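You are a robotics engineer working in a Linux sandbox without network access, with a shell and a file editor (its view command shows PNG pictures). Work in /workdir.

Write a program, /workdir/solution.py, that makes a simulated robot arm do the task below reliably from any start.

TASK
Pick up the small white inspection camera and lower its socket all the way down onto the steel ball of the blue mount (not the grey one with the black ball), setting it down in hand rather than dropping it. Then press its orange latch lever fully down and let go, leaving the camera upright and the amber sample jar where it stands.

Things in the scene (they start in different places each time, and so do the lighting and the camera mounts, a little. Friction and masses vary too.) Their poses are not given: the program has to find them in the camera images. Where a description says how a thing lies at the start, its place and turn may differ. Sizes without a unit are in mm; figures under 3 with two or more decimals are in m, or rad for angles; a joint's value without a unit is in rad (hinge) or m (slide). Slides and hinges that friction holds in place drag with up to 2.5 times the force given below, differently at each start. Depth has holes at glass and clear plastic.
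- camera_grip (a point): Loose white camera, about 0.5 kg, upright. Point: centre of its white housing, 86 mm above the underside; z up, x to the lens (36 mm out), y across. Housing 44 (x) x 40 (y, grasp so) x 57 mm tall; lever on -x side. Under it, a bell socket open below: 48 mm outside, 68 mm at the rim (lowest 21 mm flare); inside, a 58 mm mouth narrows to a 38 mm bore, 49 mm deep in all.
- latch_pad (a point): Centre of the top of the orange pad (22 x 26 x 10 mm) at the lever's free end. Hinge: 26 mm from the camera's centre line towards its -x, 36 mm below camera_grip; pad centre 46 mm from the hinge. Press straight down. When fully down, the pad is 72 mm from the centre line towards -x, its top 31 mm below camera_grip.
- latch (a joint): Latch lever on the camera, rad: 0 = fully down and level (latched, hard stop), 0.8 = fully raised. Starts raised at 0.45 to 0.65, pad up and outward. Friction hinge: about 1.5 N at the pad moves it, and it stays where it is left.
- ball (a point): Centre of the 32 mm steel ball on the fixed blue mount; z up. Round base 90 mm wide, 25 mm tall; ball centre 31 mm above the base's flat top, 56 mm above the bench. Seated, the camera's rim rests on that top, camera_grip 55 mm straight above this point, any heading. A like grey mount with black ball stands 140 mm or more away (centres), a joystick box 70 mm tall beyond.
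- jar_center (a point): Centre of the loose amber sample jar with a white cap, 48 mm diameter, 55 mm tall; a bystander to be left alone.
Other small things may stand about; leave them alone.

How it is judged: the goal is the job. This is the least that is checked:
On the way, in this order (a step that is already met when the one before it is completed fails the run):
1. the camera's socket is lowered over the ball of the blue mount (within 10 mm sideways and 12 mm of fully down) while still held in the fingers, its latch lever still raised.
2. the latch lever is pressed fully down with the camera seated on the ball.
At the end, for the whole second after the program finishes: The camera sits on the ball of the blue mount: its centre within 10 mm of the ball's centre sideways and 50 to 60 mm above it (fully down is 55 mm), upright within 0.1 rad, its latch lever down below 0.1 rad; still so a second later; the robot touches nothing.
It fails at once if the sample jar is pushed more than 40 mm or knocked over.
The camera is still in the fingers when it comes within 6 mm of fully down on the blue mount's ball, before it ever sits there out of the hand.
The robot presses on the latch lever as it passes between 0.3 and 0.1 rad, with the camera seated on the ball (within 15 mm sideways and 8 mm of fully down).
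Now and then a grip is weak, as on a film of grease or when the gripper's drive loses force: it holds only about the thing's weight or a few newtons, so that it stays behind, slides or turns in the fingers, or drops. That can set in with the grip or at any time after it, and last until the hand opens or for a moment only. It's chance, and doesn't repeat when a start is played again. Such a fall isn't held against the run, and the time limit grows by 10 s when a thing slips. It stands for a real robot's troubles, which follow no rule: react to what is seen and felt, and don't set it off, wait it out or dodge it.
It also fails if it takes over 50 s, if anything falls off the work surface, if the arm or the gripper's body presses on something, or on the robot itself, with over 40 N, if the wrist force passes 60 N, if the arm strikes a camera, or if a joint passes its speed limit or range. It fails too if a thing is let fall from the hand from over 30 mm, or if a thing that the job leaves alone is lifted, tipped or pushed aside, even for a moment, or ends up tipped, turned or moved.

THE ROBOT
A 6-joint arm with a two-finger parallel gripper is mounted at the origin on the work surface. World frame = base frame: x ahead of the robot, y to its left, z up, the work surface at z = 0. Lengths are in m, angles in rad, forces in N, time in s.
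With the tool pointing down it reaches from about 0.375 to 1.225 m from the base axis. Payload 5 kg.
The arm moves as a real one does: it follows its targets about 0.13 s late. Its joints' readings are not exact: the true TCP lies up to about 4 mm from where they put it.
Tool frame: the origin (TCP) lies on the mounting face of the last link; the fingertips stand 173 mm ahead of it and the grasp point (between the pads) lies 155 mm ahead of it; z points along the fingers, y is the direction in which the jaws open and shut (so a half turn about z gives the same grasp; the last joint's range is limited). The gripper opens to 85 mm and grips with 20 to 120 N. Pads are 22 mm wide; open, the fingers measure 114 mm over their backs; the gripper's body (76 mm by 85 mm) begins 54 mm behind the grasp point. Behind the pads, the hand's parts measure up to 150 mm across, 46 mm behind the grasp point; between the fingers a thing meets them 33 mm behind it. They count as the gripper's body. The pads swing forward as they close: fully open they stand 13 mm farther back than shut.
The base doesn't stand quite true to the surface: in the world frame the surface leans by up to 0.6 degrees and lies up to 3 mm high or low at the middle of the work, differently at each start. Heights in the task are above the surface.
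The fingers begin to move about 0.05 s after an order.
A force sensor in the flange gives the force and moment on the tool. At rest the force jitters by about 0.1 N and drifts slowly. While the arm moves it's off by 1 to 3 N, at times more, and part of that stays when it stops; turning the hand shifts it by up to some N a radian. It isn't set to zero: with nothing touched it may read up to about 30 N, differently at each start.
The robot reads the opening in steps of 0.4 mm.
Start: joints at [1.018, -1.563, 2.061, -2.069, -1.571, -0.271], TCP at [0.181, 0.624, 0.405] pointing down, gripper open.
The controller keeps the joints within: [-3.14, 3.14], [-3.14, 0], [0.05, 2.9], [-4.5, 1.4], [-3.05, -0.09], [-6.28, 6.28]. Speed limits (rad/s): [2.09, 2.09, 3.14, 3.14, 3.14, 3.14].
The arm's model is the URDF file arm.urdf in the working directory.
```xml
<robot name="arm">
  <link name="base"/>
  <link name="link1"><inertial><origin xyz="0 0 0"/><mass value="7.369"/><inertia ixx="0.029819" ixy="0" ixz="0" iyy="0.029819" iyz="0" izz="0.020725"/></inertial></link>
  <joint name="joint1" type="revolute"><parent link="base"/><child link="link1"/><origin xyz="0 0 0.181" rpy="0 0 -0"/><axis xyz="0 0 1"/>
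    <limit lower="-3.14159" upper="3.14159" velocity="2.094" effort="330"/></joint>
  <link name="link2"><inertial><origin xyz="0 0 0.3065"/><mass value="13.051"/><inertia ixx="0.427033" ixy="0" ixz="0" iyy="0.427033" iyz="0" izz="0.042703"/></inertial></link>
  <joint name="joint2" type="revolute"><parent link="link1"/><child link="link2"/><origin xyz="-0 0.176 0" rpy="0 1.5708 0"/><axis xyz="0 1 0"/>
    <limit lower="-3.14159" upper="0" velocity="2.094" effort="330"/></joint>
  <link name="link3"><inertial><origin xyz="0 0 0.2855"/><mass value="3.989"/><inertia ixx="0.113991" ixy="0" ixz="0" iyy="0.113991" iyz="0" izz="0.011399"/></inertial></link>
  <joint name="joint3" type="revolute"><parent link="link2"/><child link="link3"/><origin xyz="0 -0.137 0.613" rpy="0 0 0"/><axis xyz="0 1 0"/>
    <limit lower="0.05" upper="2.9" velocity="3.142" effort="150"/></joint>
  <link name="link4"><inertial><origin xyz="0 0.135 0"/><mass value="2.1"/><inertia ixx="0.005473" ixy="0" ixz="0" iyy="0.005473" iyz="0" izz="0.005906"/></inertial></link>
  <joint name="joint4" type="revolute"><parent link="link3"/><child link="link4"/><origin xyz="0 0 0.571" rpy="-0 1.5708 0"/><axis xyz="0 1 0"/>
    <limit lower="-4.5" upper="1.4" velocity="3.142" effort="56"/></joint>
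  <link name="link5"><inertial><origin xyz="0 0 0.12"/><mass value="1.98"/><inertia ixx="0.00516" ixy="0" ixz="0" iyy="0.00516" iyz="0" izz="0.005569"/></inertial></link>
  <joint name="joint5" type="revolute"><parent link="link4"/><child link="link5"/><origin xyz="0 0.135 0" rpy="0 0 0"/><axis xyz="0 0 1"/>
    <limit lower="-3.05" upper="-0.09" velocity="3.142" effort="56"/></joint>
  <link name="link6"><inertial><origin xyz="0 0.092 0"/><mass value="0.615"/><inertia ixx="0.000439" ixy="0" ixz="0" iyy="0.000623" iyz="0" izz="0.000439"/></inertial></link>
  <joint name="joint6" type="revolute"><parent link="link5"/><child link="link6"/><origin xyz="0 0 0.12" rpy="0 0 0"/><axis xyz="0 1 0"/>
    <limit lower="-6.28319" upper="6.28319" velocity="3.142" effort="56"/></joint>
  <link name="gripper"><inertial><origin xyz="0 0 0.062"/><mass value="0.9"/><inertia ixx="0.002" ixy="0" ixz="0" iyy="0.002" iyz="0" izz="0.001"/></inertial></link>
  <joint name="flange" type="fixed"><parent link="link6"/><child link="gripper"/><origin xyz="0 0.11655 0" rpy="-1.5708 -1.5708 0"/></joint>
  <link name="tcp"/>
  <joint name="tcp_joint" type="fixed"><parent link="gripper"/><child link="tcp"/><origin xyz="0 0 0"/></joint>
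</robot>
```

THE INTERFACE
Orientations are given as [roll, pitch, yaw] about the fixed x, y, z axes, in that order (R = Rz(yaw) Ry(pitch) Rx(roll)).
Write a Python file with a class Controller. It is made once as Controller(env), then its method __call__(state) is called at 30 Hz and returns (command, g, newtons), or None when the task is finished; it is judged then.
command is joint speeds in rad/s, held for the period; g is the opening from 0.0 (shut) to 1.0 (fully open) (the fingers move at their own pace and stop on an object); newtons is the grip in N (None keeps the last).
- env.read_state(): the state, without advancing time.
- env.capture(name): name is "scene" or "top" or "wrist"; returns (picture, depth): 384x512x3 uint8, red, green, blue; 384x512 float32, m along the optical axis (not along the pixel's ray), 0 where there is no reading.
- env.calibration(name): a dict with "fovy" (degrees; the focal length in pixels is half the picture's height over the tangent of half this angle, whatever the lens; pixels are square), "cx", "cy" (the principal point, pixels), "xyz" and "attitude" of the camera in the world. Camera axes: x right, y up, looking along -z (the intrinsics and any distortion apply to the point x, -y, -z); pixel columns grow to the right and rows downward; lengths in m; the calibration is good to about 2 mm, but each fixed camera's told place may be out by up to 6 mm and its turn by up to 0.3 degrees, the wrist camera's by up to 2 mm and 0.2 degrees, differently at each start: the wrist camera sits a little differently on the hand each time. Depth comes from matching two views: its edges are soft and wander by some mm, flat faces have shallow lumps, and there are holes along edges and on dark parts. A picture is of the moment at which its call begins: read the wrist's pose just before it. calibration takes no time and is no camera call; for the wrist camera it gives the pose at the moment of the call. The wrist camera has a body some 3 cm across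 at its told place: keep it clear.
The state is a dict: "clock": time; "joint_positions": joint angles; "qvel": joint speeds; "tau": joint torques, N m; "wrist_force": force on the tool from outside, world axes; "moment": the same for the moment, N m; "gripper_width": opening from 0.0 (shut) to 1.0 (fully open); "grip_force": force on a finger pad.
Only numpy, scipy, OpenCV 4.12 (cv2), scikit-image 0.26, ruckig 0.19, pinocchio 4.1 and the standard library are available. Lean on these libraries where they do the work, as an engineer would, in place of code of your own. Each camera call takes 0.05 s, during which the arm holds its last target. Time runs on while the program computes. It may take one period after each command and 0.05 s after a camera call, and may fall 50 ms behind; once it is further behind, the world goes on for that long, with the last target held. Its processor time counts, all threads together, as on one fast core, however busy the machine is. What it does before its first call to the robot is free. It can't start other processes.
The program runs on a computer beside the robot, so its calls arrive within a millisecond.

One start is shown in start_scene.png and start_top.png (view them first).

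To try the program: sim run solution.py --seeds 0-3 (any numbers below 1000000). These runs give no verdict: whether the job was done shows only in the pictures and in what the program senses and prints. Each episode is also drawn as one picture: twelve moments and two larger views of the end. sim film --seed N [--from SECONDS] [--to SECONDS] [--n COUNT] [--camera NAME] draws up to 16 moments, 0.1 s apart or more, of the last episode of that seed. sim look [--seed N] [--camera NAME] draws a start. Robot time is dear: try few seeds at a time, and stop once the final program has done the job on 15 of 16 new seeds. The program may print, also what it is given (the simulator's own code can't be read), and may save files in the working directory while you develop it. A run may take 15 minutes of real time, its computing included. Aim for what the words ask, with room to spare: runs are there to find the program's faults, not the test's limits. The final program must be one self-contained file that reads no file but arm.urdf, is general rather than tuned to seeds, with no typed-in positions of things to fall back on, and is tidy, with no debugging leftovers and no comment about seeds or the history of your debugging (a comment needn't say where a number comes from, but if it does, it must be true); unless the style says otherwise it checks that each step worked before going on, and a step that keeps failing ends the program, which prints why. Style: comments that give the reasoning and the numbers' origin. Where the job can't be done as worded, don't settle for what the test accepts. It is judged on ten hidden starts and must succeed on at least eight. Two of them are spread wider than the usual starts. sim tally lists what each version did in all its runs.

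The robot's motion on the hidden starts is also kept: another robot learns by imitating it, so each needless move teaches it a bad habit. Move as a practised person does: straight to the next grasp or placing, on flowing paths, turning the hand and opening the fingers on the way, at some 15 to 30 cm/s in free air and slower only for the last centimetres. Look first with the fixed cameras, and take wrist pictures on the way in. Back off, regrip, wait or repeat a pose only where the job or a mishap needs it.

View /workdir/start_scene.png

View /workdir/start_top.png

```bash
cd /workdir; ls -la; sim --help; sim run --help; sim look --help; sim film --help; nproc; python -V
```

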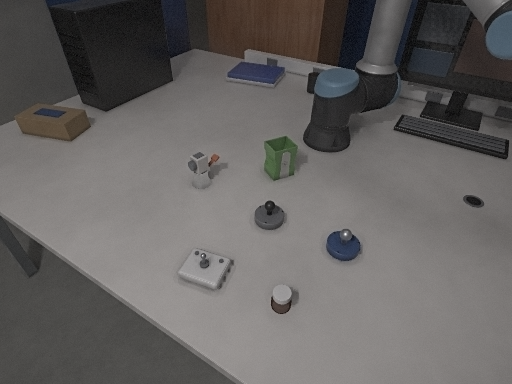

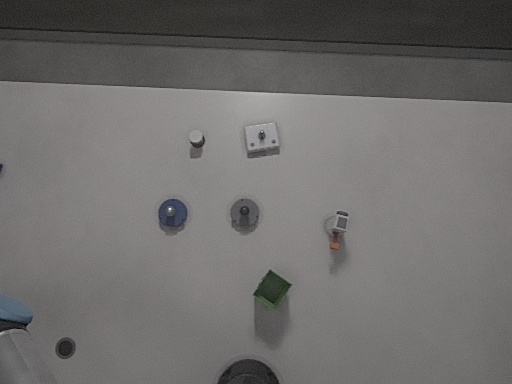

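```text
total 488
drwxr-xr-x  3 agent agent   4096 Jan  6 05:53 .
drwxr-xr-x 23 root  root    4096 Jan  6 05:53 ..
-rw-r--r--  1 agent agent   2856 Jan  1  1970 arm.urdf
drwxr-xr-x  2 agent agent   4096 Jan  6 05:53 pics
-rw-r--r--  1 agent agent 241089 Jan  1  1970 start_scene.png
-rw-r--r--  1 agent agent 238693 Jan  1  1970 start_top.png
usage: sim [-h] {run,look,film,tally} ...

positional arguments:
  {run,look,film,tally}

options:
  -h, --help            show this help message and exit
usage: sim run [-h] [--seeds SEEDS] [--film] program

positional arguments:
  program

options:
  -h, --help     show this help message and exit
  --seeds SEEDS
  --film
usage: sim look [-h] [--seed SEED] [--camera CAMERA]

options:
  -h, --help       show this help message and exit
  --seed SEED
  --camera CAMERA
usage: sim film [-h] [--seed SEED] [--from START] [--to STOP] [--n N]
                [--camera CAMERA]

options:
  -h, --help       show this help message and exit
  --seed SEED
  --from START
  --to STOP
  --n N
  --camera CAMERA
4
Python 3.13.15
```

```bash
cd /workdir; mkdir -p dev data; cat > dev/probe.py <<'E'
import numpy as np, pickle, time, os
class Controller:
    def __init__(s, env):
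        s.env=env
    def __call__(s, st):
        d={'st':st}
        for n in ['scene','top','wrist']:
            c=s.env.calibration(n); p,z=s.env.capture(n); d[n]=(c,p,z); print(n,c)
        print(st)
        k=len([f for f in os.listdir('/workdir/data') if f.startswith('p')])
        pickle.dump(d,open(f'/workdir/data/p{k}.pkl','wb'))
        return None
E
sim run dev/probe.py --seeds 0-7; ls data pics; cat arm.urdf | head -5
```

```text
seed 0: ran (1.45 s)
  peaks (forces smoothed over 0.04 s; joint_speed as a share of its limit): {'wrist_N': 0.02, 'joint_speed': 0.0}
  printed:
    scene {'fovy': 60.83881910868348, 'cx': 251.49864895649523, 'cy': 194.58907877478273, 'xyz': array([1.14892869, 0.38104709, 0.7378225 ]), 'attitude': array([ 0.80706773, -0.01276105,  2.1559217 ])}
    top {'fovy': 52.775531425741214, 'cx': 254.94891625347464, 'cy': 185.6558750835575, 'xyz': array([ 0.36212567, -0.00563513,  1.21382684]), 'attitude': array([ 0.20268501,  0.00774524, -1.59691515])}
    wrist {'fovy': 54.29283637976893, 'cx': 249.16991756831877, 'cy': 193.19023483487098, 'xyz': array([0.2081743 , 0.69739062, 0.3733173 ]), 'attitude': array([-0.31067172, -0.00037444, -0.2820808 ])}
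    {'clock': 0.0, 'joint_positions': array([ 1.0179938 , -1.56330326,  2.06121163, -2.06879773, -1.57079959,
           -0.27101616]), 'qvel': array([ 3.10316667e-04, -2.08617148e-04, -6.93873949e-04,  3.72522122e-05,
           -6.19340967e-04, -6.41253824e-06]), 'tau': array([ 1.63827360e-02, -4.25844857e+01, -4.12663371e+01, -4.10273194e+00,
           -4.16062703e-03,  1.47943940e-03]), 'wrist_force': array([ 2.93305123,  5.42245542, -9.06890586]), 'moment': array([ 0.13853451, -0.17526867, -0.05949167]), 'grip_force': 0.0, 'gripper_width': 1.0018149882903982}
seed 1: ran (1.45 s)
  peaks (forces smoothed over 0.04 s; joint_speed as a share of its limit): {'wrist_N': 0.02, 'joint_speed': 0.0}
  printed:
    scene {'fovy': 60.83881910868348, 'cx': 251.49864895649523, 'cy': 194.58907877478273, 'xyz': array([1.15731835, 0.36411278, 0.68974595]), 'attitude': array([ 0.83118146, -0.01062695,  2.11512017])}
    top {'fovy': 52.775531425741214, 'cx': 254.94891625347464, 'cy': 185.6558750835575, 'xyz': array([0.35462511, 0.01236968, 1.23405502]), 'attitude': array([ 0.20259642,  0.00855327, -1.61158597])}
    wrist {'fovy': 54.29283637976893, 'cx': 249.16991756831877, 'cy': 193.19023483487098, 'xyz': array([0.20817306, 0.69739106, 0.3733163 ]), 'attitude': array([-0.31067176, -0.0003744 , -0.28208074])}
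    {'clock': 0.0, 'joint_positions': array([ 1.01800125, -1.56329635,  2.06120121, -2.06880509, -1.57079745,
           -0.27099611]), 'qvel': array([ 7.04273735e-05,  6.61169391e-05, -3.82625632e-04, -3.81056933e-04,
            5.52255211e-04,  6.45400700e-04]), 'tau': array([-4.54447477e-01, -4.18831398e+01, -4.14780913e+01, -4.12174615e+00,
           -7.56225743e-03,  3.30578783e-03]), 'wrist_force': array([ 0.74813046, -5.32258367, -2.34267347]), 'moment': array([-0.05551291,  0.02055504, -0.05699896]), 'grip_force': 0.0, 'gripper_width': 1.0018149882903982}
seed 2: ran (1.45 s)
  peaks (forces smoothed over 0.04 s; joint_speed as a share of its limit): {'wrist_N': 0.03, 'joint_speed': 0.0}
  printed:
    scene {'fovy': 60.83881910868348, 'cx': 251.49864895649523, 'cy': 194.58907877478273, 'xyz': array([1.16683623, 0.38630653, 0.7219929 ]), 'attitude': array([0.82096381, 0.01259812, 2.1533409 ])}
    top {'fovy': 52.775531425741214, 'cx': 254.94891625347464, 'cy': 185.6558750835575, 'xyz': array([0.3536632 , 0.02006606, 1.23664786]), 'attitude': array([ 0.20895178,  0.00477338, -1.6793749 ])}
    wrist {'fovy': 54.29283637976893, 'cx': 249.16991756831877, 'cy': 193.19023483487098, 'xyz': array([0.20817253, 0.69739164, 0.37331549]), 'attitude': array([-0.31067183, -0.00037424, -0.28208057])}
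    {'clock': 0.0, 'joint_positions': array([ 1.01801126, -1.5632961 ,  2.06120606, -2.06879835, -1.57080581,
           -0.27099001]), 'qvel': array([-9.97373654e-05, -4.49440190e-04,  7.53592152e-04, -3.21473173e-04,
            8.98661552e-04, -8.11291828e-04]), 'tau': array([ 1.31373480e-01, -4.27589495e+01, -4.12177430e+01, -4.09831512e+00,
           -1.88549262e-03, -2.66086780e-03]), 'wrist_force': array([-0.22121766, -1.9022791 , -7.82346017]), 'moment': array([ 0.06025951,  0.11012433, -0.02779799]), 'grip_force': 0.0, 'gripper_width': 1.0018149882903982}
seed 3: ran (1.45 s)
  peaks (forces smoothed over 0.04 s; joint_speed as a share of its limit): {'wrist_N': 0.03, 'joint_speed': 0.0}
  printed:
    scene {'fovy': 60.83881910868348, 'cx': 251.49864895649523, 'cy': 194.58907877478273, 'xyz': array([1.16016184, 0.3737857 , 0.7246579 ]), 'attitude': array([0.80891659, 0.00941287, 2.14347901])}
    top {'fovy': 52.775531425741214, 'cx': 254.94891625347464, 'cy': 185.6558750835575, 'xyz': array([0.35660025, 0.00829235, 1.23389641]), 'attitude': array([ 0.18626259,  0.00883899, -1.54764622])}
    wrist {'fovy': 54.29283637976893, 'cx': 249.16991756831877, 'cy': 193.19023483487098, 'xyz': array([0.20817403, 0.69739131, 0.37331663]), 'attitude': array([-0.31067159, -0.00037436, -0.2820808 ])}
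    {'clock': 0.0, 'joint_positions': array([ 1.01800413, -1.56329743,  2.06119855, -2.0687993 , -1.57078742,
           -0.27100016]), 'qvel': array([-4.73604192e-04,  3.18932454e-04,  3.42780456e-05,  5.90087243e-04,
            1.06955990e-04, -3.82330051e-04]), 'tau': array([ 5.39119312e-01, -4.28246518e+01, -4.11972164e+01, -4.09234543e+00,
            1.84247153e-02, -4.07131211e-04]), 'wrist_force': array([2.60600595, 0.09594968, 0.45124584]), 'moment': array([ 0.00077403, -0.03454662, -0.01565279]), 'grip_force': 0.0, 'gripper_width': 1.0018149882903982}
seed 4: ran (1.45 s)
  peaks (forces smoothed over 0.04 s; joint_speed as a share of its limit): {'wrist_N': 0.03, 'joint_speed': 0.0}
  printed:
    scene {'fovy': 60.83881910868348, 'cx': 251.49864895649523, 'cy': 194.58907877478273, 'xyz': array([1.16913077, 0.40221743, 0.71872441]), 'attitude': array([0.84843299, 0.00421891, 2.12405945])}
    top {'fovy': 52.775531425741214, 'cx': 254.94891625347464, 'cy': 185.6558750835575, 'xyz': array([3.52742253e-01, 7.75174940e-04, 1.24001566e+00]), 'attitude': array([ 0.20644671, -0.00491473, -1.48113909])}
    wrist {'fovy': 54.29283637976893, 'cx': 249.16991756831877, 'cy': 193.19023483487098, 'xyz': array([0.20817255, 0.69739089, 0.37331621]), 'attitude': array([-0.31067159, -0.00037438, -0.28208093])}
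    {'clock': 0.0, 'joint_positions': array([ 1.01800304, -1.56329603,  2.06120394, -2.0687931 , -1.57079592,
           -0.27100075]), 'qvel': array([ 7.19653607e-05,  1.29908779e-04, -1.59746139e-04, -4.47159860e-04,
           -2.53833008e-04,  1.51852195e-04]), 'tau': array([-3.34650923e-01, -4.19085773e+01, -4.14749881e+01, -4.12056870e+00,
           -9.03186751e-03, -1.98207367e-03]), 'wrist_force': array([-6.6064595 , -0.64936688, -1.94270433]), 'moment': array([ 0.00216151,  0.20700806, -0.06893584]), 'grip_force': 0.0, 'gripper_width': 1.0018149882903982}
seed 5: ran (1.45 s)
  peaks (forces smoothed over 0.04 s; joint_speed as a share of its limit): {'wrist_N': 0.03, 'joint_speed': 0.0}
  printed:
    scene {'fovy': 60.83881910868348, 'cx': 251.49864895649523, 'cy': 194.58907877478273, 'xyz': array([1.15526161, 0.36675653, 0.72115948]), 'attitude': array([ 0.81564119, -0.02436787,  2.17402283])}
    top {'fovy': 52.775531425741214, 'cx': 254.94891625347464, 'cy': 185.6558750835575, 'xyz': array([0.35458944, 0.01302862, 1.22254694]), 'attitude': array([ 0.19878527,  0.01132039, -1.68150239])}
    wrist {'fovy': 54.29283637976893, 'cx': 249.16991756831877, 'cy': 193.19023483487098, 'xyz': array([0.20817353, 0.69739145, 0.37331622]), 'attitude': array([-0.31067162, -0.00037429, -0.28208072])}
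    {'clock': 0.0, 'joint_positions': array([ 1.01800474, -1.56330401,  2.06120196, -2.0688105 , -1.57079443,
           -0.27101   ]), 'qvel': array([ 1.50528461e-04,  7.45825513e-04, -1.71709513e-04, -8.82381463e-04,
            1.52073570e-04, -5.36934842e-05]), 'tau': array([ 3.59593005e-02, -4.27917535e+01, -4.12124767e+01, -4.09455029e+00,
           -1.16789372e-02,  1.61480634e-03]), 'wrist_force': array([ 1.15145127, -6.34536952, -1.2730334 ]), 'moment': array([-0.37773769, -0.12178888,  0.26019657]), 'grip_force': 0.0, 'gripper_width': 1.0018149882903982}
seed 6: ran (1.45 s)
  peaks (forces smoothed over 0.04 s; joint_speed as a share of its limit): {'wrist_N': 0.03, 'joint_speed': 0.0}
  printed:
    scene {'fovy': 60.83881910868348, 'cx': 251.49864895649523, 'cy': 194.58907877478273, 'xyz': array([1.15563332, 0.37808692, 0.72470914]), 'attitude': array([ 0.81502013, -0.00634765,  2.13433324])}
    top {'fovy': 52.775531425741214, 'cx': 254.94891625347464, 'cy': 185.6558750835575, 'xyz': array([ 0.39028039, -0.00459673,  1.22950417]), 'attitude': array([ 0.17979207, -0.00184075, -1.55819459])}
    wrist {'fovy': 54.29283637976893, 'cx': 249.16991756831877, 'cy': 193.19023483487098, 'xyz': array([0.20817329, 0.6973912 , 0.37331625]), 'attitude': array([-0.31067179, -0.00037425, -0.28208072])}
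    {'clock': 0.0, 'joint_positions': array([ 1.01799316, -1.56330516,  2.06120173, -2.06880247, -1.57080803,
           -0.27099153]), 'qvel': array([-4.01271075e-04,  6.42473946e-04, -5.31904235e-05,  3.42175963e-05,
           -8.50430266e-04,  1.13816304e-04]), 'tau': array([-3.80523995e-01, -4.20804868e+01, -4.14220628e+01, -4.11232487e+00,
           -8.17529072e-03,  1.62940775e-03]), 'wrist_force': array([-2.74179366,  7.28412833,  0.79309155]), 'moment': array([0.19247851, 0.06083779, 0.07266924]), 'grip_force': 0.0, 'gripper_width': 1.0018149882903982}
seed 7: ran (1.45 s)
  peaks (forces smoothed over 0.04 s; joint_speed as a share of its limit): {'wrist_N': 0.03, 'joint_speed': 0.0}
  printed:
    scene {'fovy': 60.83881910868348, 'cx': 251.49864895649523, 'cy': 194.58907877478273, 'xyz': array([1.13977215, 0.36229821, 0.70102866]), 'attitude': array([0.82155575, 0.01375477, 2.14082336])}
    top {'fovy': 52.775531425741214, 'cx': 254.94891625347464, 'cy': 185.6558750835575, 'xyz': array([ 0.33550783, -0.00761123,  1.21641002]), 'attitude': array([ 2.21784863e-01,  6.00041100e-04, -1.45989081e+00])}
    wrist {'fovy': 54.29283637976893, 'cx': 249.16991756831877, 'cy': 193.19023483487098, 'xyz': array([0.20817163, 0.69739173, 0.37331512]), 'attitude': array([-0.31067161, -0.00037431, -0.28208064])}
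    {'clock': 0.0, 'joint_positions': array([ 1.01799588, -1.56329576,  2.06120012, -2.06881346, -1.57079583,
           -0.2710078 ]), 'qvel': array([-3.71126853e-04, -1.20750302e-05,  4.33850332e-05, -5.04844080e-05,
            3.53981872e-04, -3.11897692e-04]), 'tau': array([ 2.94606297e-01, -4.29410299e+01, -4.11625082e+01, -4.08448440e+00,
           -7.89710638e-04, -4.94867999e-03]), 'wrist_force': array([ 1.54431267, -5.10296636,  0.53950068]), 'moment': array([-0.10626154, -0.03400566,  0.00548114]), 'grip_force': 0.0, 'gripper_width': 1.0018149882903982}
8 run
data:
p0.pkl
p1.pkl
p2.pkl
p3.pkl
p4.pkl
p5.pkl
p6.pkl

pics:
<robot name="arm">
  <link name="base"/>
  <link name="link1"><inertial><origin xyz="0 0 0"/><mass value="7.369"/><inertia ixx="0.029819" ixy="0" ixz="0" iyy="0.029819" iyz="0" izz="0.020725"/></inertial></link>
  <joint name="joint1" type="revolute"><parent link="base"/><child link="link1"/><origin xyz="0 0 0.181" rpy="0 0 -0"/><axis xyz="0 0 1"/>
    <limit lower="-3.14159" upper="3.14159" velocity="2.094" effort="330"/></joint>
```

```bash
cd /workdir; ls -la . data pics; cat > dev/v.py <<'E'
import pickle,glob,numpy as np,cv2
from scipy.spatial.transform import Rotation as Ro
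def cloud(c,z):
    f=192/np.tan(np.radians(c['fovy'])/2)
    v,u=np.mgrid[:384,:512]
    p=np.stack([(u-c['cx'])/f*z,-(v-c['cy'])/f*z,-z],-1)
    return p@Ro.from_euler('xyz',c['attitude']).as_matrix().T+c['xyz']
if __name__=='__main__':
  rows=[]
  for f in sorted(glob.glob('data/p*.pkl')):
    d=pickle.load(open(f,'rb'))
    rows.append(np.hstack([d[n][1] for n in ['scene','top']]))
  rows.append(rows[0]*0)
  cv2.imwrite('pics/a.png',np.hstack([np.vstack(rows[:4]),np.vstack(rows[4:8])])[...,::-1])
  d=pickle.load(open('data/p0.pkl','rb'))
  o=[]
  for n in ['scene','top','wrist']:
    c,p,z=d[n];P=cloud(c,z)
    h=cv2.applyColorMap(np.clip((P[...,2]+.02)/.15*255,0,255).astype('u1'),cv2.COLORMAP_TURBO);h[z==0]=0
    o.append(np.vstack([p[...,::-1],h]))
  cv2.imwrite('pics/b.png',np.hstack(o))
E
python dev/v.py
```

View /workdir/pics/a.png

View /workdir/pics/b.png

```text
.:
total 496
drwxr-xr-x  5 agent agent   4096 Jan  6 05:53 .
drwxr-xr-x 23 root  root    4096 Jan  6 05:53 ..
-rw-r--r--  1 agent agent   2856 Jan  1  1970 arm.urdf
drwxr-xr-x  2 agent agent   4096 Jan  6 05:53 data
drwxr-xr-x  2 agent agent   4096 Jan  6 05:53 dev
drwxr-xr-x  2 agent agent   4096 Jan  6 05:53 pics
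-rw-r--r--  1 agent agent 241089 Jan  1  1970 start_scene.png
-rw-r--r--  1 agent agent 238693 Jan  1  1970 start_top.png

data:
total 28260
drwxr-xr-x 2 agent agent    4096 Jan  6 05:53 .
drwxr-xr-x 5 agent agent    4096 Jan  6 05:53 ..
-rw-r--r-- 1 agent agent 4130210 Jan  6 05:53 p0.pkl
-rw-r--r-- 1 agent agent 4130210 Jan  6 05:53 p1.pkl
-rw-r--r-- 1 agent agent 4130210 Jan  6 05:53 p2.pkl
-rw-r--r-- 1 agent agent 4130210 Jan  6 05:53 p3.pkl
-rw-r--r-- 1 agent agent 4130210 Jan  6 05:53 p4.pkl
-rw-r--r-- 1 agent agent 4130210 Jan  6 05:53 p5.pkl
-rw-r--r-- 1 agent agent 4130210 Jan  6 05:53 p6.pkl

pics:
total 8
drwxr-xr-x 2 agent agent 4096 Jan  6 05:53 .
drwxr-xr-x 5 agent agent 4096 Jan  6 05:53 ..
```

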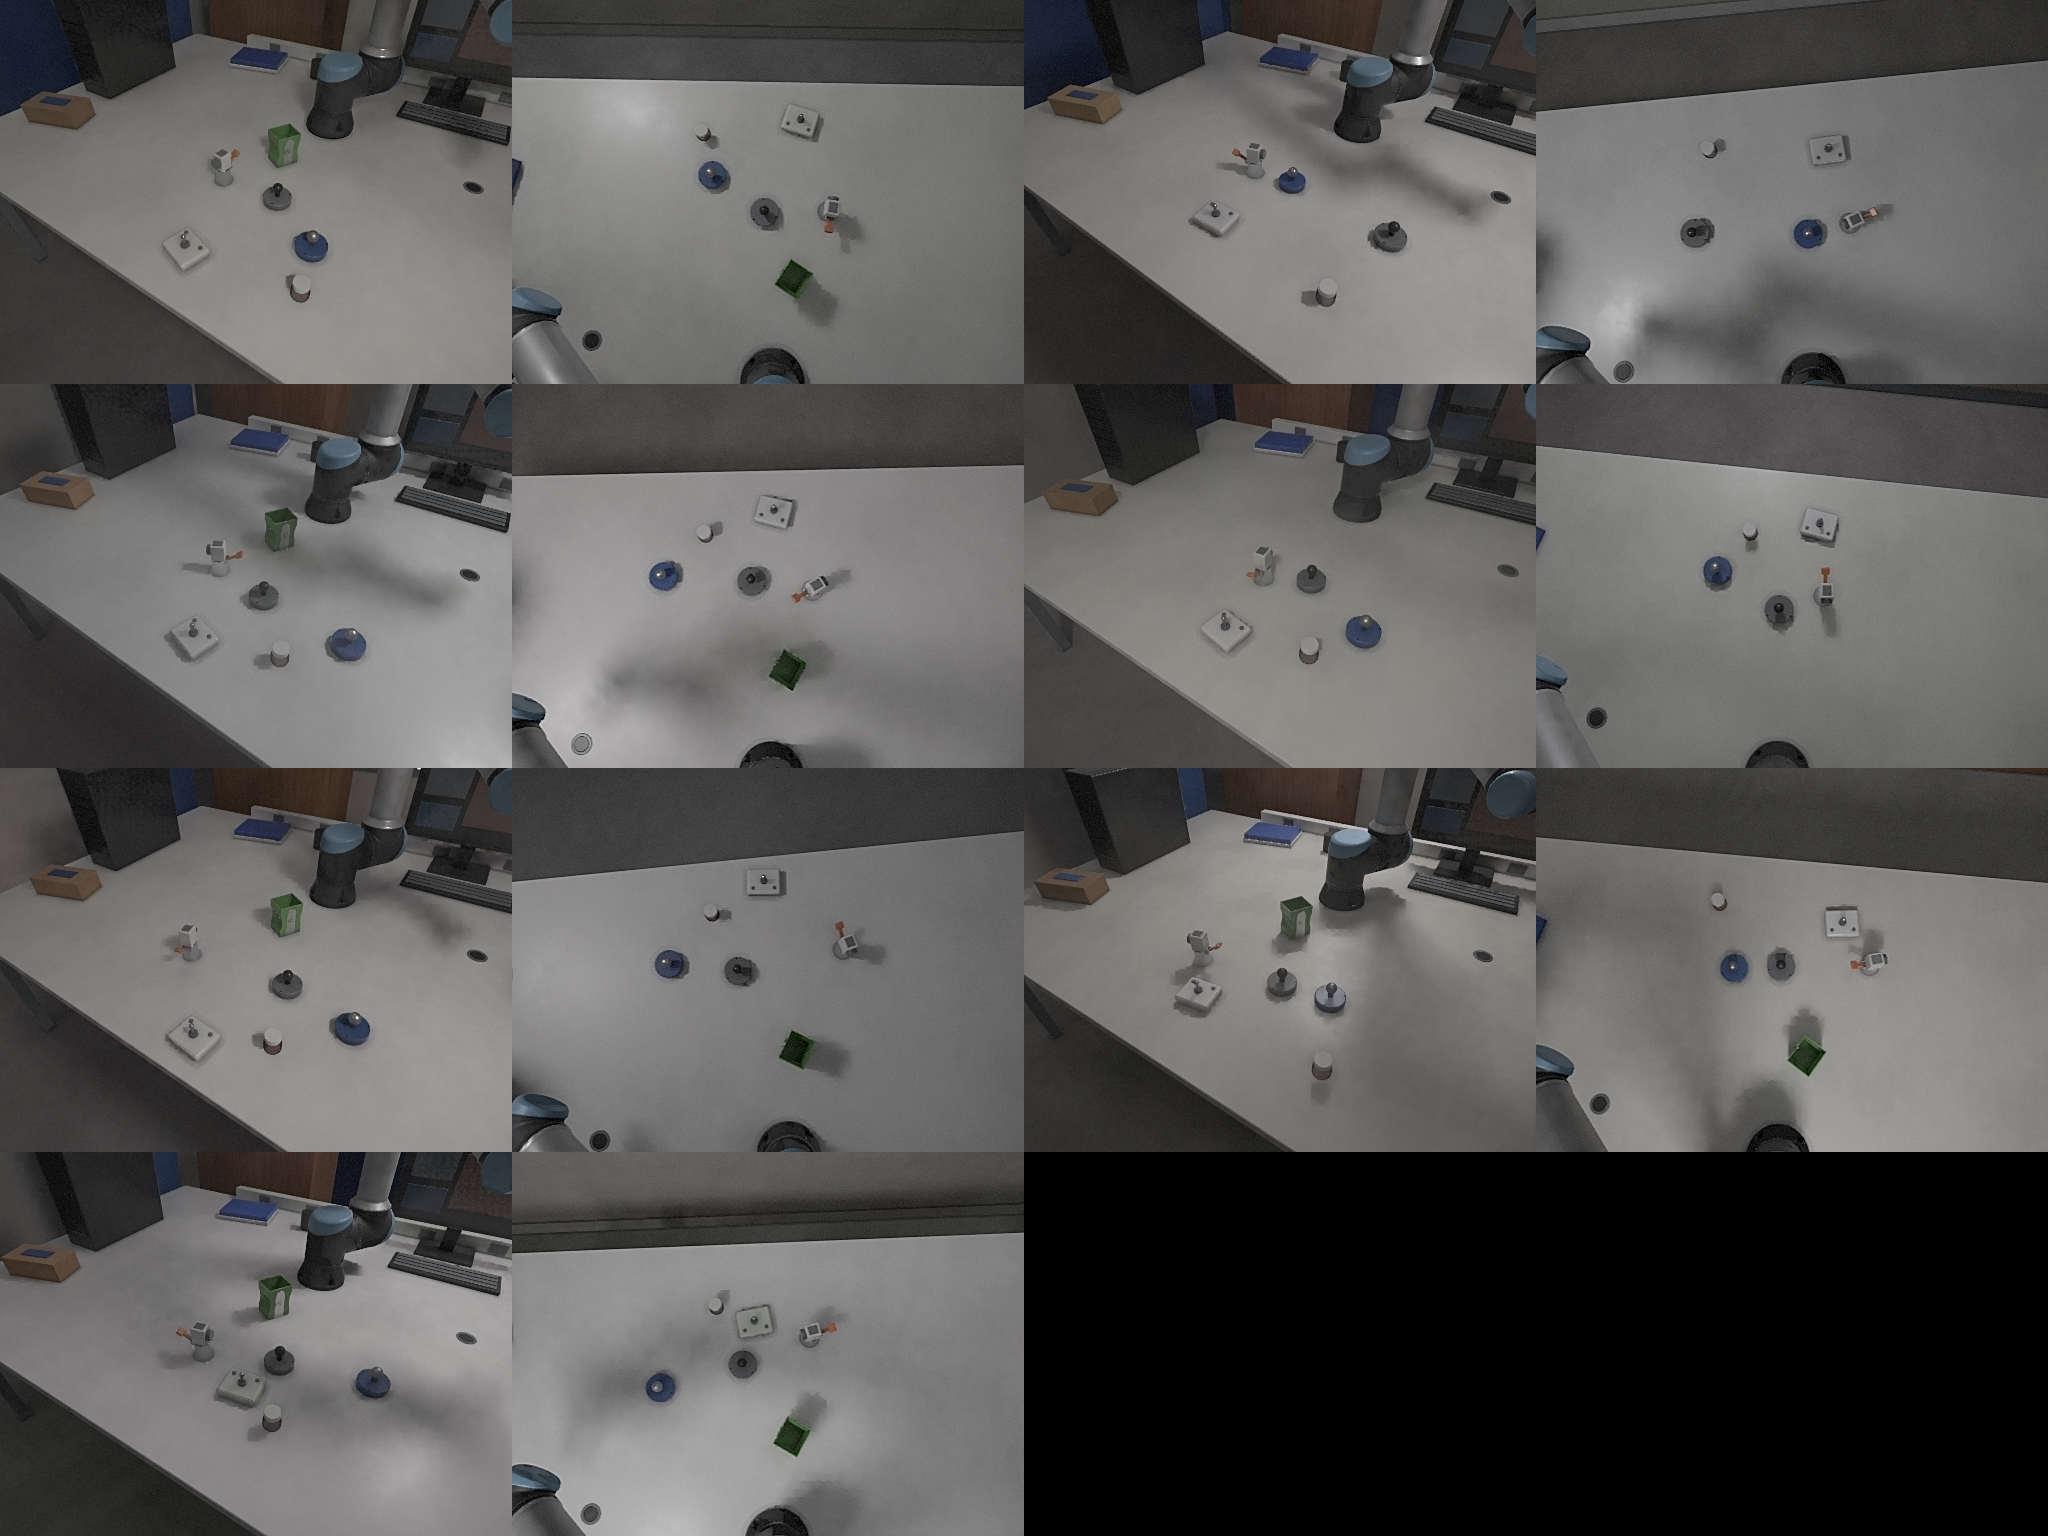

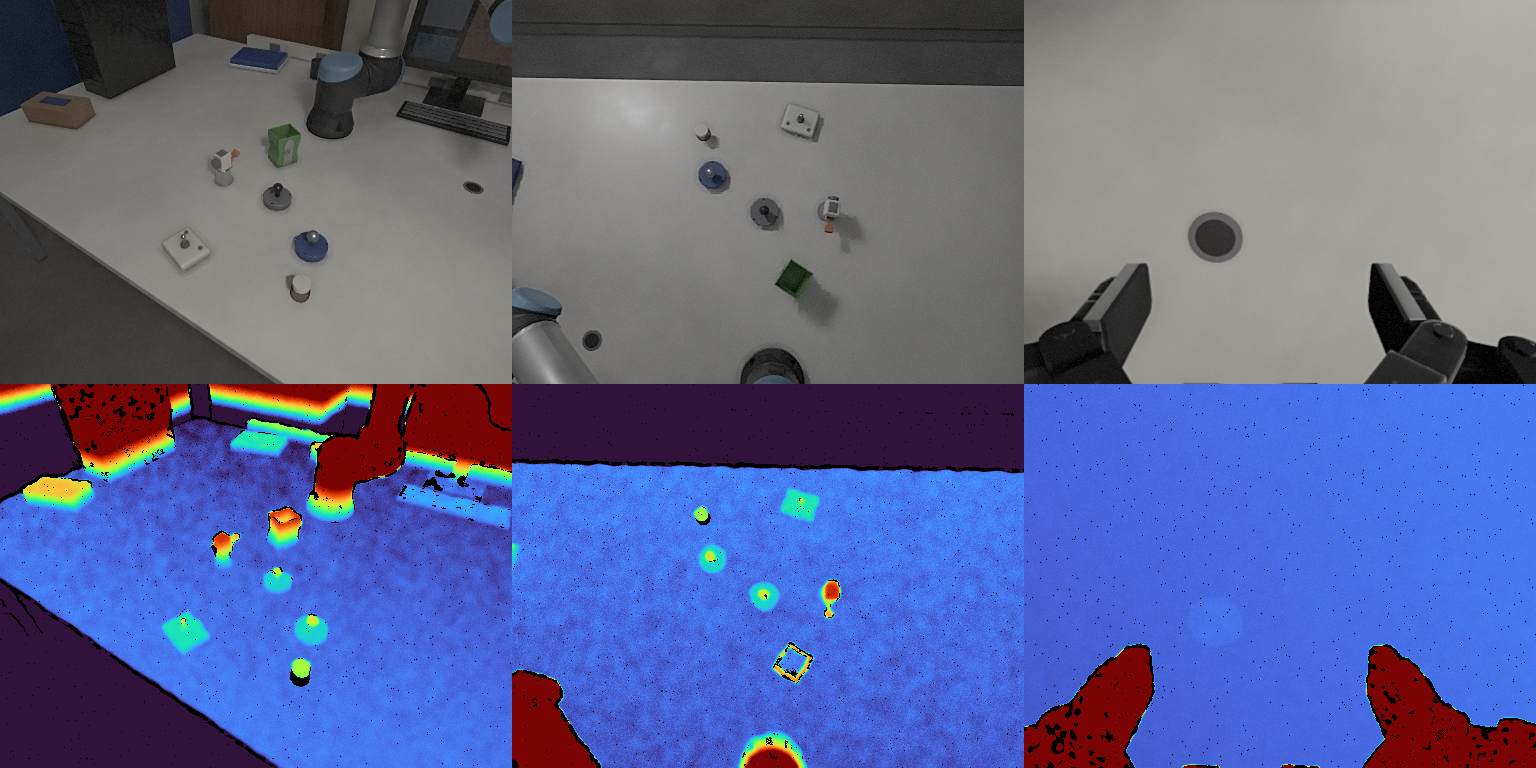

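```bash
cd /workdir; cat > dev/v2.py <<'E'
import sys;sys.path.insert(0,'dev')
from v import *
import pinocchio as pin
from scipy import ndimage as ni
m=pin.buildModelFromUrdf('arm.urdf');D=m.createData()
tiles=[]
for f in sorted(glob.glob('data/p*.pkl')):
    d=pickle.load(open(f,'rb'))
    pin.framesForwardKinematics(m,D,d['st']['joint_positions']);T=D.oMf[m.getFrameId('tcp')]
    c=d['wrist'][0]
    if 'p0' in f:
        print(T, T.rotation.T@(c['xyz']-T.translation), T.rotation.T@Ro.from_euler('xyz',c['attitude']).as_matrix())
    col=[]
    for n in ['top','scene','wrist']:
        c,p,z=d[n];P=cloud(c,z)
        k=(z>0)&(abs(P[...,2])<.02)
        if n!='wrist':k&=(P[...,0]>.25)&(P[...,0]<.9)&(abs(P[...,1])<.5)
        A=np.c_[P[k][:,:2]-[.6,0],np.ones(k.sum())];w=np.linalg.lstsq(A,P[k][:,2],rcond=None)[0]
        print(f,n,w.round(4),np.std(A@w-P[k][:,2]).round(4))
        if n=='wrist':continue
        H=P[...,2]-((P[...,:2]-[.6,0])@w[:2]+w[2])
        L,nn=ni.label((H>.015)&(z>0)&(P[...,0]>.2)&(P[...,0]<1)&(abs(P[...,1])<.5))
        hsv=cv2.cvtColor(p,cv2.COLOR_RGB2HSV)
        for i in range(1,nn+1):
            k=L==i
            if k.sum()>60:
                if n=='top':print('   ',k.sum(),P[k][:,:2].mean(0).round(3),np.percentile(H[k],[50,90,100]).round(3),np.median(hsv[k],0))
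                o=k&(hsv[...,0]<16)&(hsv[...,1]>110)
                if o.sum()>8 and H[k].max()>.1:
                    v,u=np.argwhere(k).mean(0).astype(int)
                    h=cv2.applyColorMap(np.clip((H+.02)/.15*255,0,255).astype('u1'),cv2.COLORMAP_TURBO);h[z==0]=0
                    col+=[cv2.resize(x[v-32:v+32,u-32:u+32],None,fx=4,fy=4,interpolation=cv2.INTER_NEAREST) for x in (p[...,::-1],h)]
    col=(col+[col[0]*0]*4)[:4]
    tiles.append(np.vstack(col))
cv2.imwrite('pics/a.png',np.hstack(tiles))
E
python dev/v2.py
```

View /workdir/pics/a.png

```text
  R =
   0.278074     0.96056 4.55736e-05
    0.96056   -0.278074 8.40833e-05
9.34399e-05 2.03948e-05          -1
  p = 0.180754 0.624367 0.404743
 [0.07776642 0.00603209 0.03143338] [[-2.92396317e-04  9.52099838e-01  3.05787201e-01]
 [ 9.99999895e-01  3.86637131e-04 -2.47626008e-04]
 [-3.53993369e-04  3.05787097e-01 -9.52099851e-01]]
data/p0.pkl top [ 0.0092 -0.0002  0.0011] 0.0032
    810 [ 0.802 -0.078] [0.027 0.032 0.062] [ 30.   6. 129.]
    163 [0.759 0.241] [0.05  0.055 0.057] [ 30.   5. 145.]
    558 [0.615 0.201] [0.024 0.057 0.075] [112.  85.  86.]
    474 [ 0.499 -0.166] [0.082 0.114 0.12 ] [10.5  5.  97.5]
    588 [0.501 0.032] [0.025 0.056 0.074] [130.   9.  76.]
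    65 [ 0.327 -0.028] [0.041 0.076 0.086] [ 49.  20. 111.]
    314 [ 0.283 -0.064] [0.073 0.092 0.1  ] [ 52. 100.  59.]
    3304 [0.239 0.388] [0.579 0.61  0.622] [103.   3. 100.]
data/p0.pkl scene [ 0.0098  0.0006 -0.0005] 0.0025
data/p0.pkl wrist [0.0107 0.0029 0.002 ] 0.001
data/p1.pkl top [-0.0005  0.0069  0.0049] 0.003
    901 [ 0.797 -0.026] [0.027 0.032 0.063] [  0.   3. 141.]
    171 [0.729 0.194] [0.052 0.056 0.06 ] [  6.   3. 151.]
    589 [0.594 0.321] [0.026 0.059 0.073] [111. 105.  97.]
    609 [0.573 0.047] [0.025 0.05  0.068] [110.   8.  79.]
    491 [ 0.535 -0.13 ] [0.084 0.114 0.118] [  9.   6. 114.]
    363 [ 0.3   -0.066] [0.075 0.092 0.101] [ 52. 112.  49.]
    2476 [0.24  0.373] [0.569 0.603 0.613] [15.  4. 80.]
data/p1.pkl scene [-0.0049  0.0089  0.0064] 0.002
data/p1.pkl wrist [-0.0004  0.0063  0.0048] 0.0009
data/p2.pkl top [ 0.0044  0.0075 -0.0025] 0.0035
    829 [ 0.856 -0.014] [0.028 0.034 0.068] [150.   3. 123.]
    151 [0.765 0.167] [0.053 0.057 0.061] [150.   4. 132.]
    496 [ 0.613 -0.242] [0.08  0.112 0.118] [120.   6.  93.]
    608 [0.614 0.314] [0.024 0.053 0.073] [113.   72.   80.5]
    583 [0.563 0.1  ] [0.025 0.055 0.071] [120.   7.  65.]
    307 [ 0.308 -0.076] [0.066 0.09  0.099] [ 52. 100.  53.]
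    3039 [0.251 0.404] [0.567 0.593 0.603] [120.   8.  72.]
data/p2.pkl scene [ 0.0026  0.0118 -0.0044] 0.0031
data/p2.pkl wrist [0.006  0.0073 0.0026] 0.0009
data/p3.pkl top [-0.0104  0.0048 -0.0039] 0.0036
    129 [0.716 0.179] [0.051 0.057 0.06 ] [ 42.   9. 142.]
    823 [0.66  0.053] [0.027 0.032 0.06 ] [ 45.   8. 128.]
    475 [ 0.608 -0.137] [0.077 0.112 0.119] [  9.   5. 109.]
    580 [0.521 0.094] [0.025 0.049 0.075] [110.  10.  66.]
    640 [0.459 0.351] [0.025 0.056 0.074] [111. 104.  76.]
    355 [ 0.297 -0.053] [0.072 0.091 0.098] [ 52. 108.  58.]
    3127 [0.237 0.397] [0.57  0.599 0.614] [90.  4. 73.]
data/p3.pkl scene [-0.0086  0.0023 -0.0046] 0.0032
data/p3.pkl wrist [-0.0067 -0.0005  0.0035] 0.0009
data/p4.pkl top [-0.0005  0.0093  0.001 ] 0.0031
    853 [ 0.7   -0.129] [0.027 0.031 0.064] [120.   2. 118.]
    189 [0.746 0.252] [0.054 0.059 0.063] [120.   2. 131.]
    463 [ 0.467 -0.183] [0.084 0.113 0.117] [90.  7. 91.]
    632 [ 0.441 -0.033] [0.025 0.055 0.072] [111. 115.  76.]
    609 [0.481 0.311] [0.025 0.038 0.071] [105.   7.  75.]
    2947 [0.249 0.4  ] [0.56  0.586 0.596] [103.   9.  72.]
data/p4.pkl scene [-0.0031  0.0063  0.0003] 0.0023
data/p4.pkl wrist [0.0027 0.0092 0.0002] 0.001
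data/p5.pkl top [0.0086 0.0073 0.0029] 0.003
    862 [ 0.761 -0.051] [0.028 0.033 0.061] [140.   4. 142.]
    177 [0.712 0.169] [0.052 0.056 0.061] [140.   3. 146.]
    562 [0.574 0.254] [0.025 0.05  0.073] [112.  98.  84.]
    406 [ 0.544 -0.086] [0.091 0.114 0.119] [30.  5. 98.]
    593 [0.474 0.048] [0.025 0.047 0.075] [110.  10.  72.]
    1729 [0.235 0.375] [0.562 0.599 0.611] [120.   5. 103.]
data/p5.pkl scene [0.0011 0.0089 0.0019] 0.0021
data/p5.pkl wrist [0.0072 0.0068 0.0049] 0.0009
data/p6.pkl top [-0.0076 -0.0023 -0.0022] 0.0035
    174 [0.763 0.273] [0.052 0.057 0.061] [ 10.   4. 131.]
    824 [ 0.724 -0.136] [0.028 0.034 0.063] [  0.   3. 147.]
    452 [ 0.593 -0.227] [0.083 0.112 0.117] [ 10.5   8.  118.5]
    552 [0.562 0.047] [0.025 0.056 0.074] [120.   9.  81.]
    573 [0.544 0.197] [0.025 0.055 0.076] [110. 106.  82.]
    339 [ 0.291 -0.07 ] [0.068 0.09  0.1  ] [ 52. 112.  60.]
    2382 [0.238 0.383] [0.567 0.601 0.615] [30.  7. 68.]
data/p6.pkl scene [-0.0094 -0.0012  0.0067] 0.0021
data/p6.pkl wrist [-0.0043 -0.002   0.004 ] 0.0009
```

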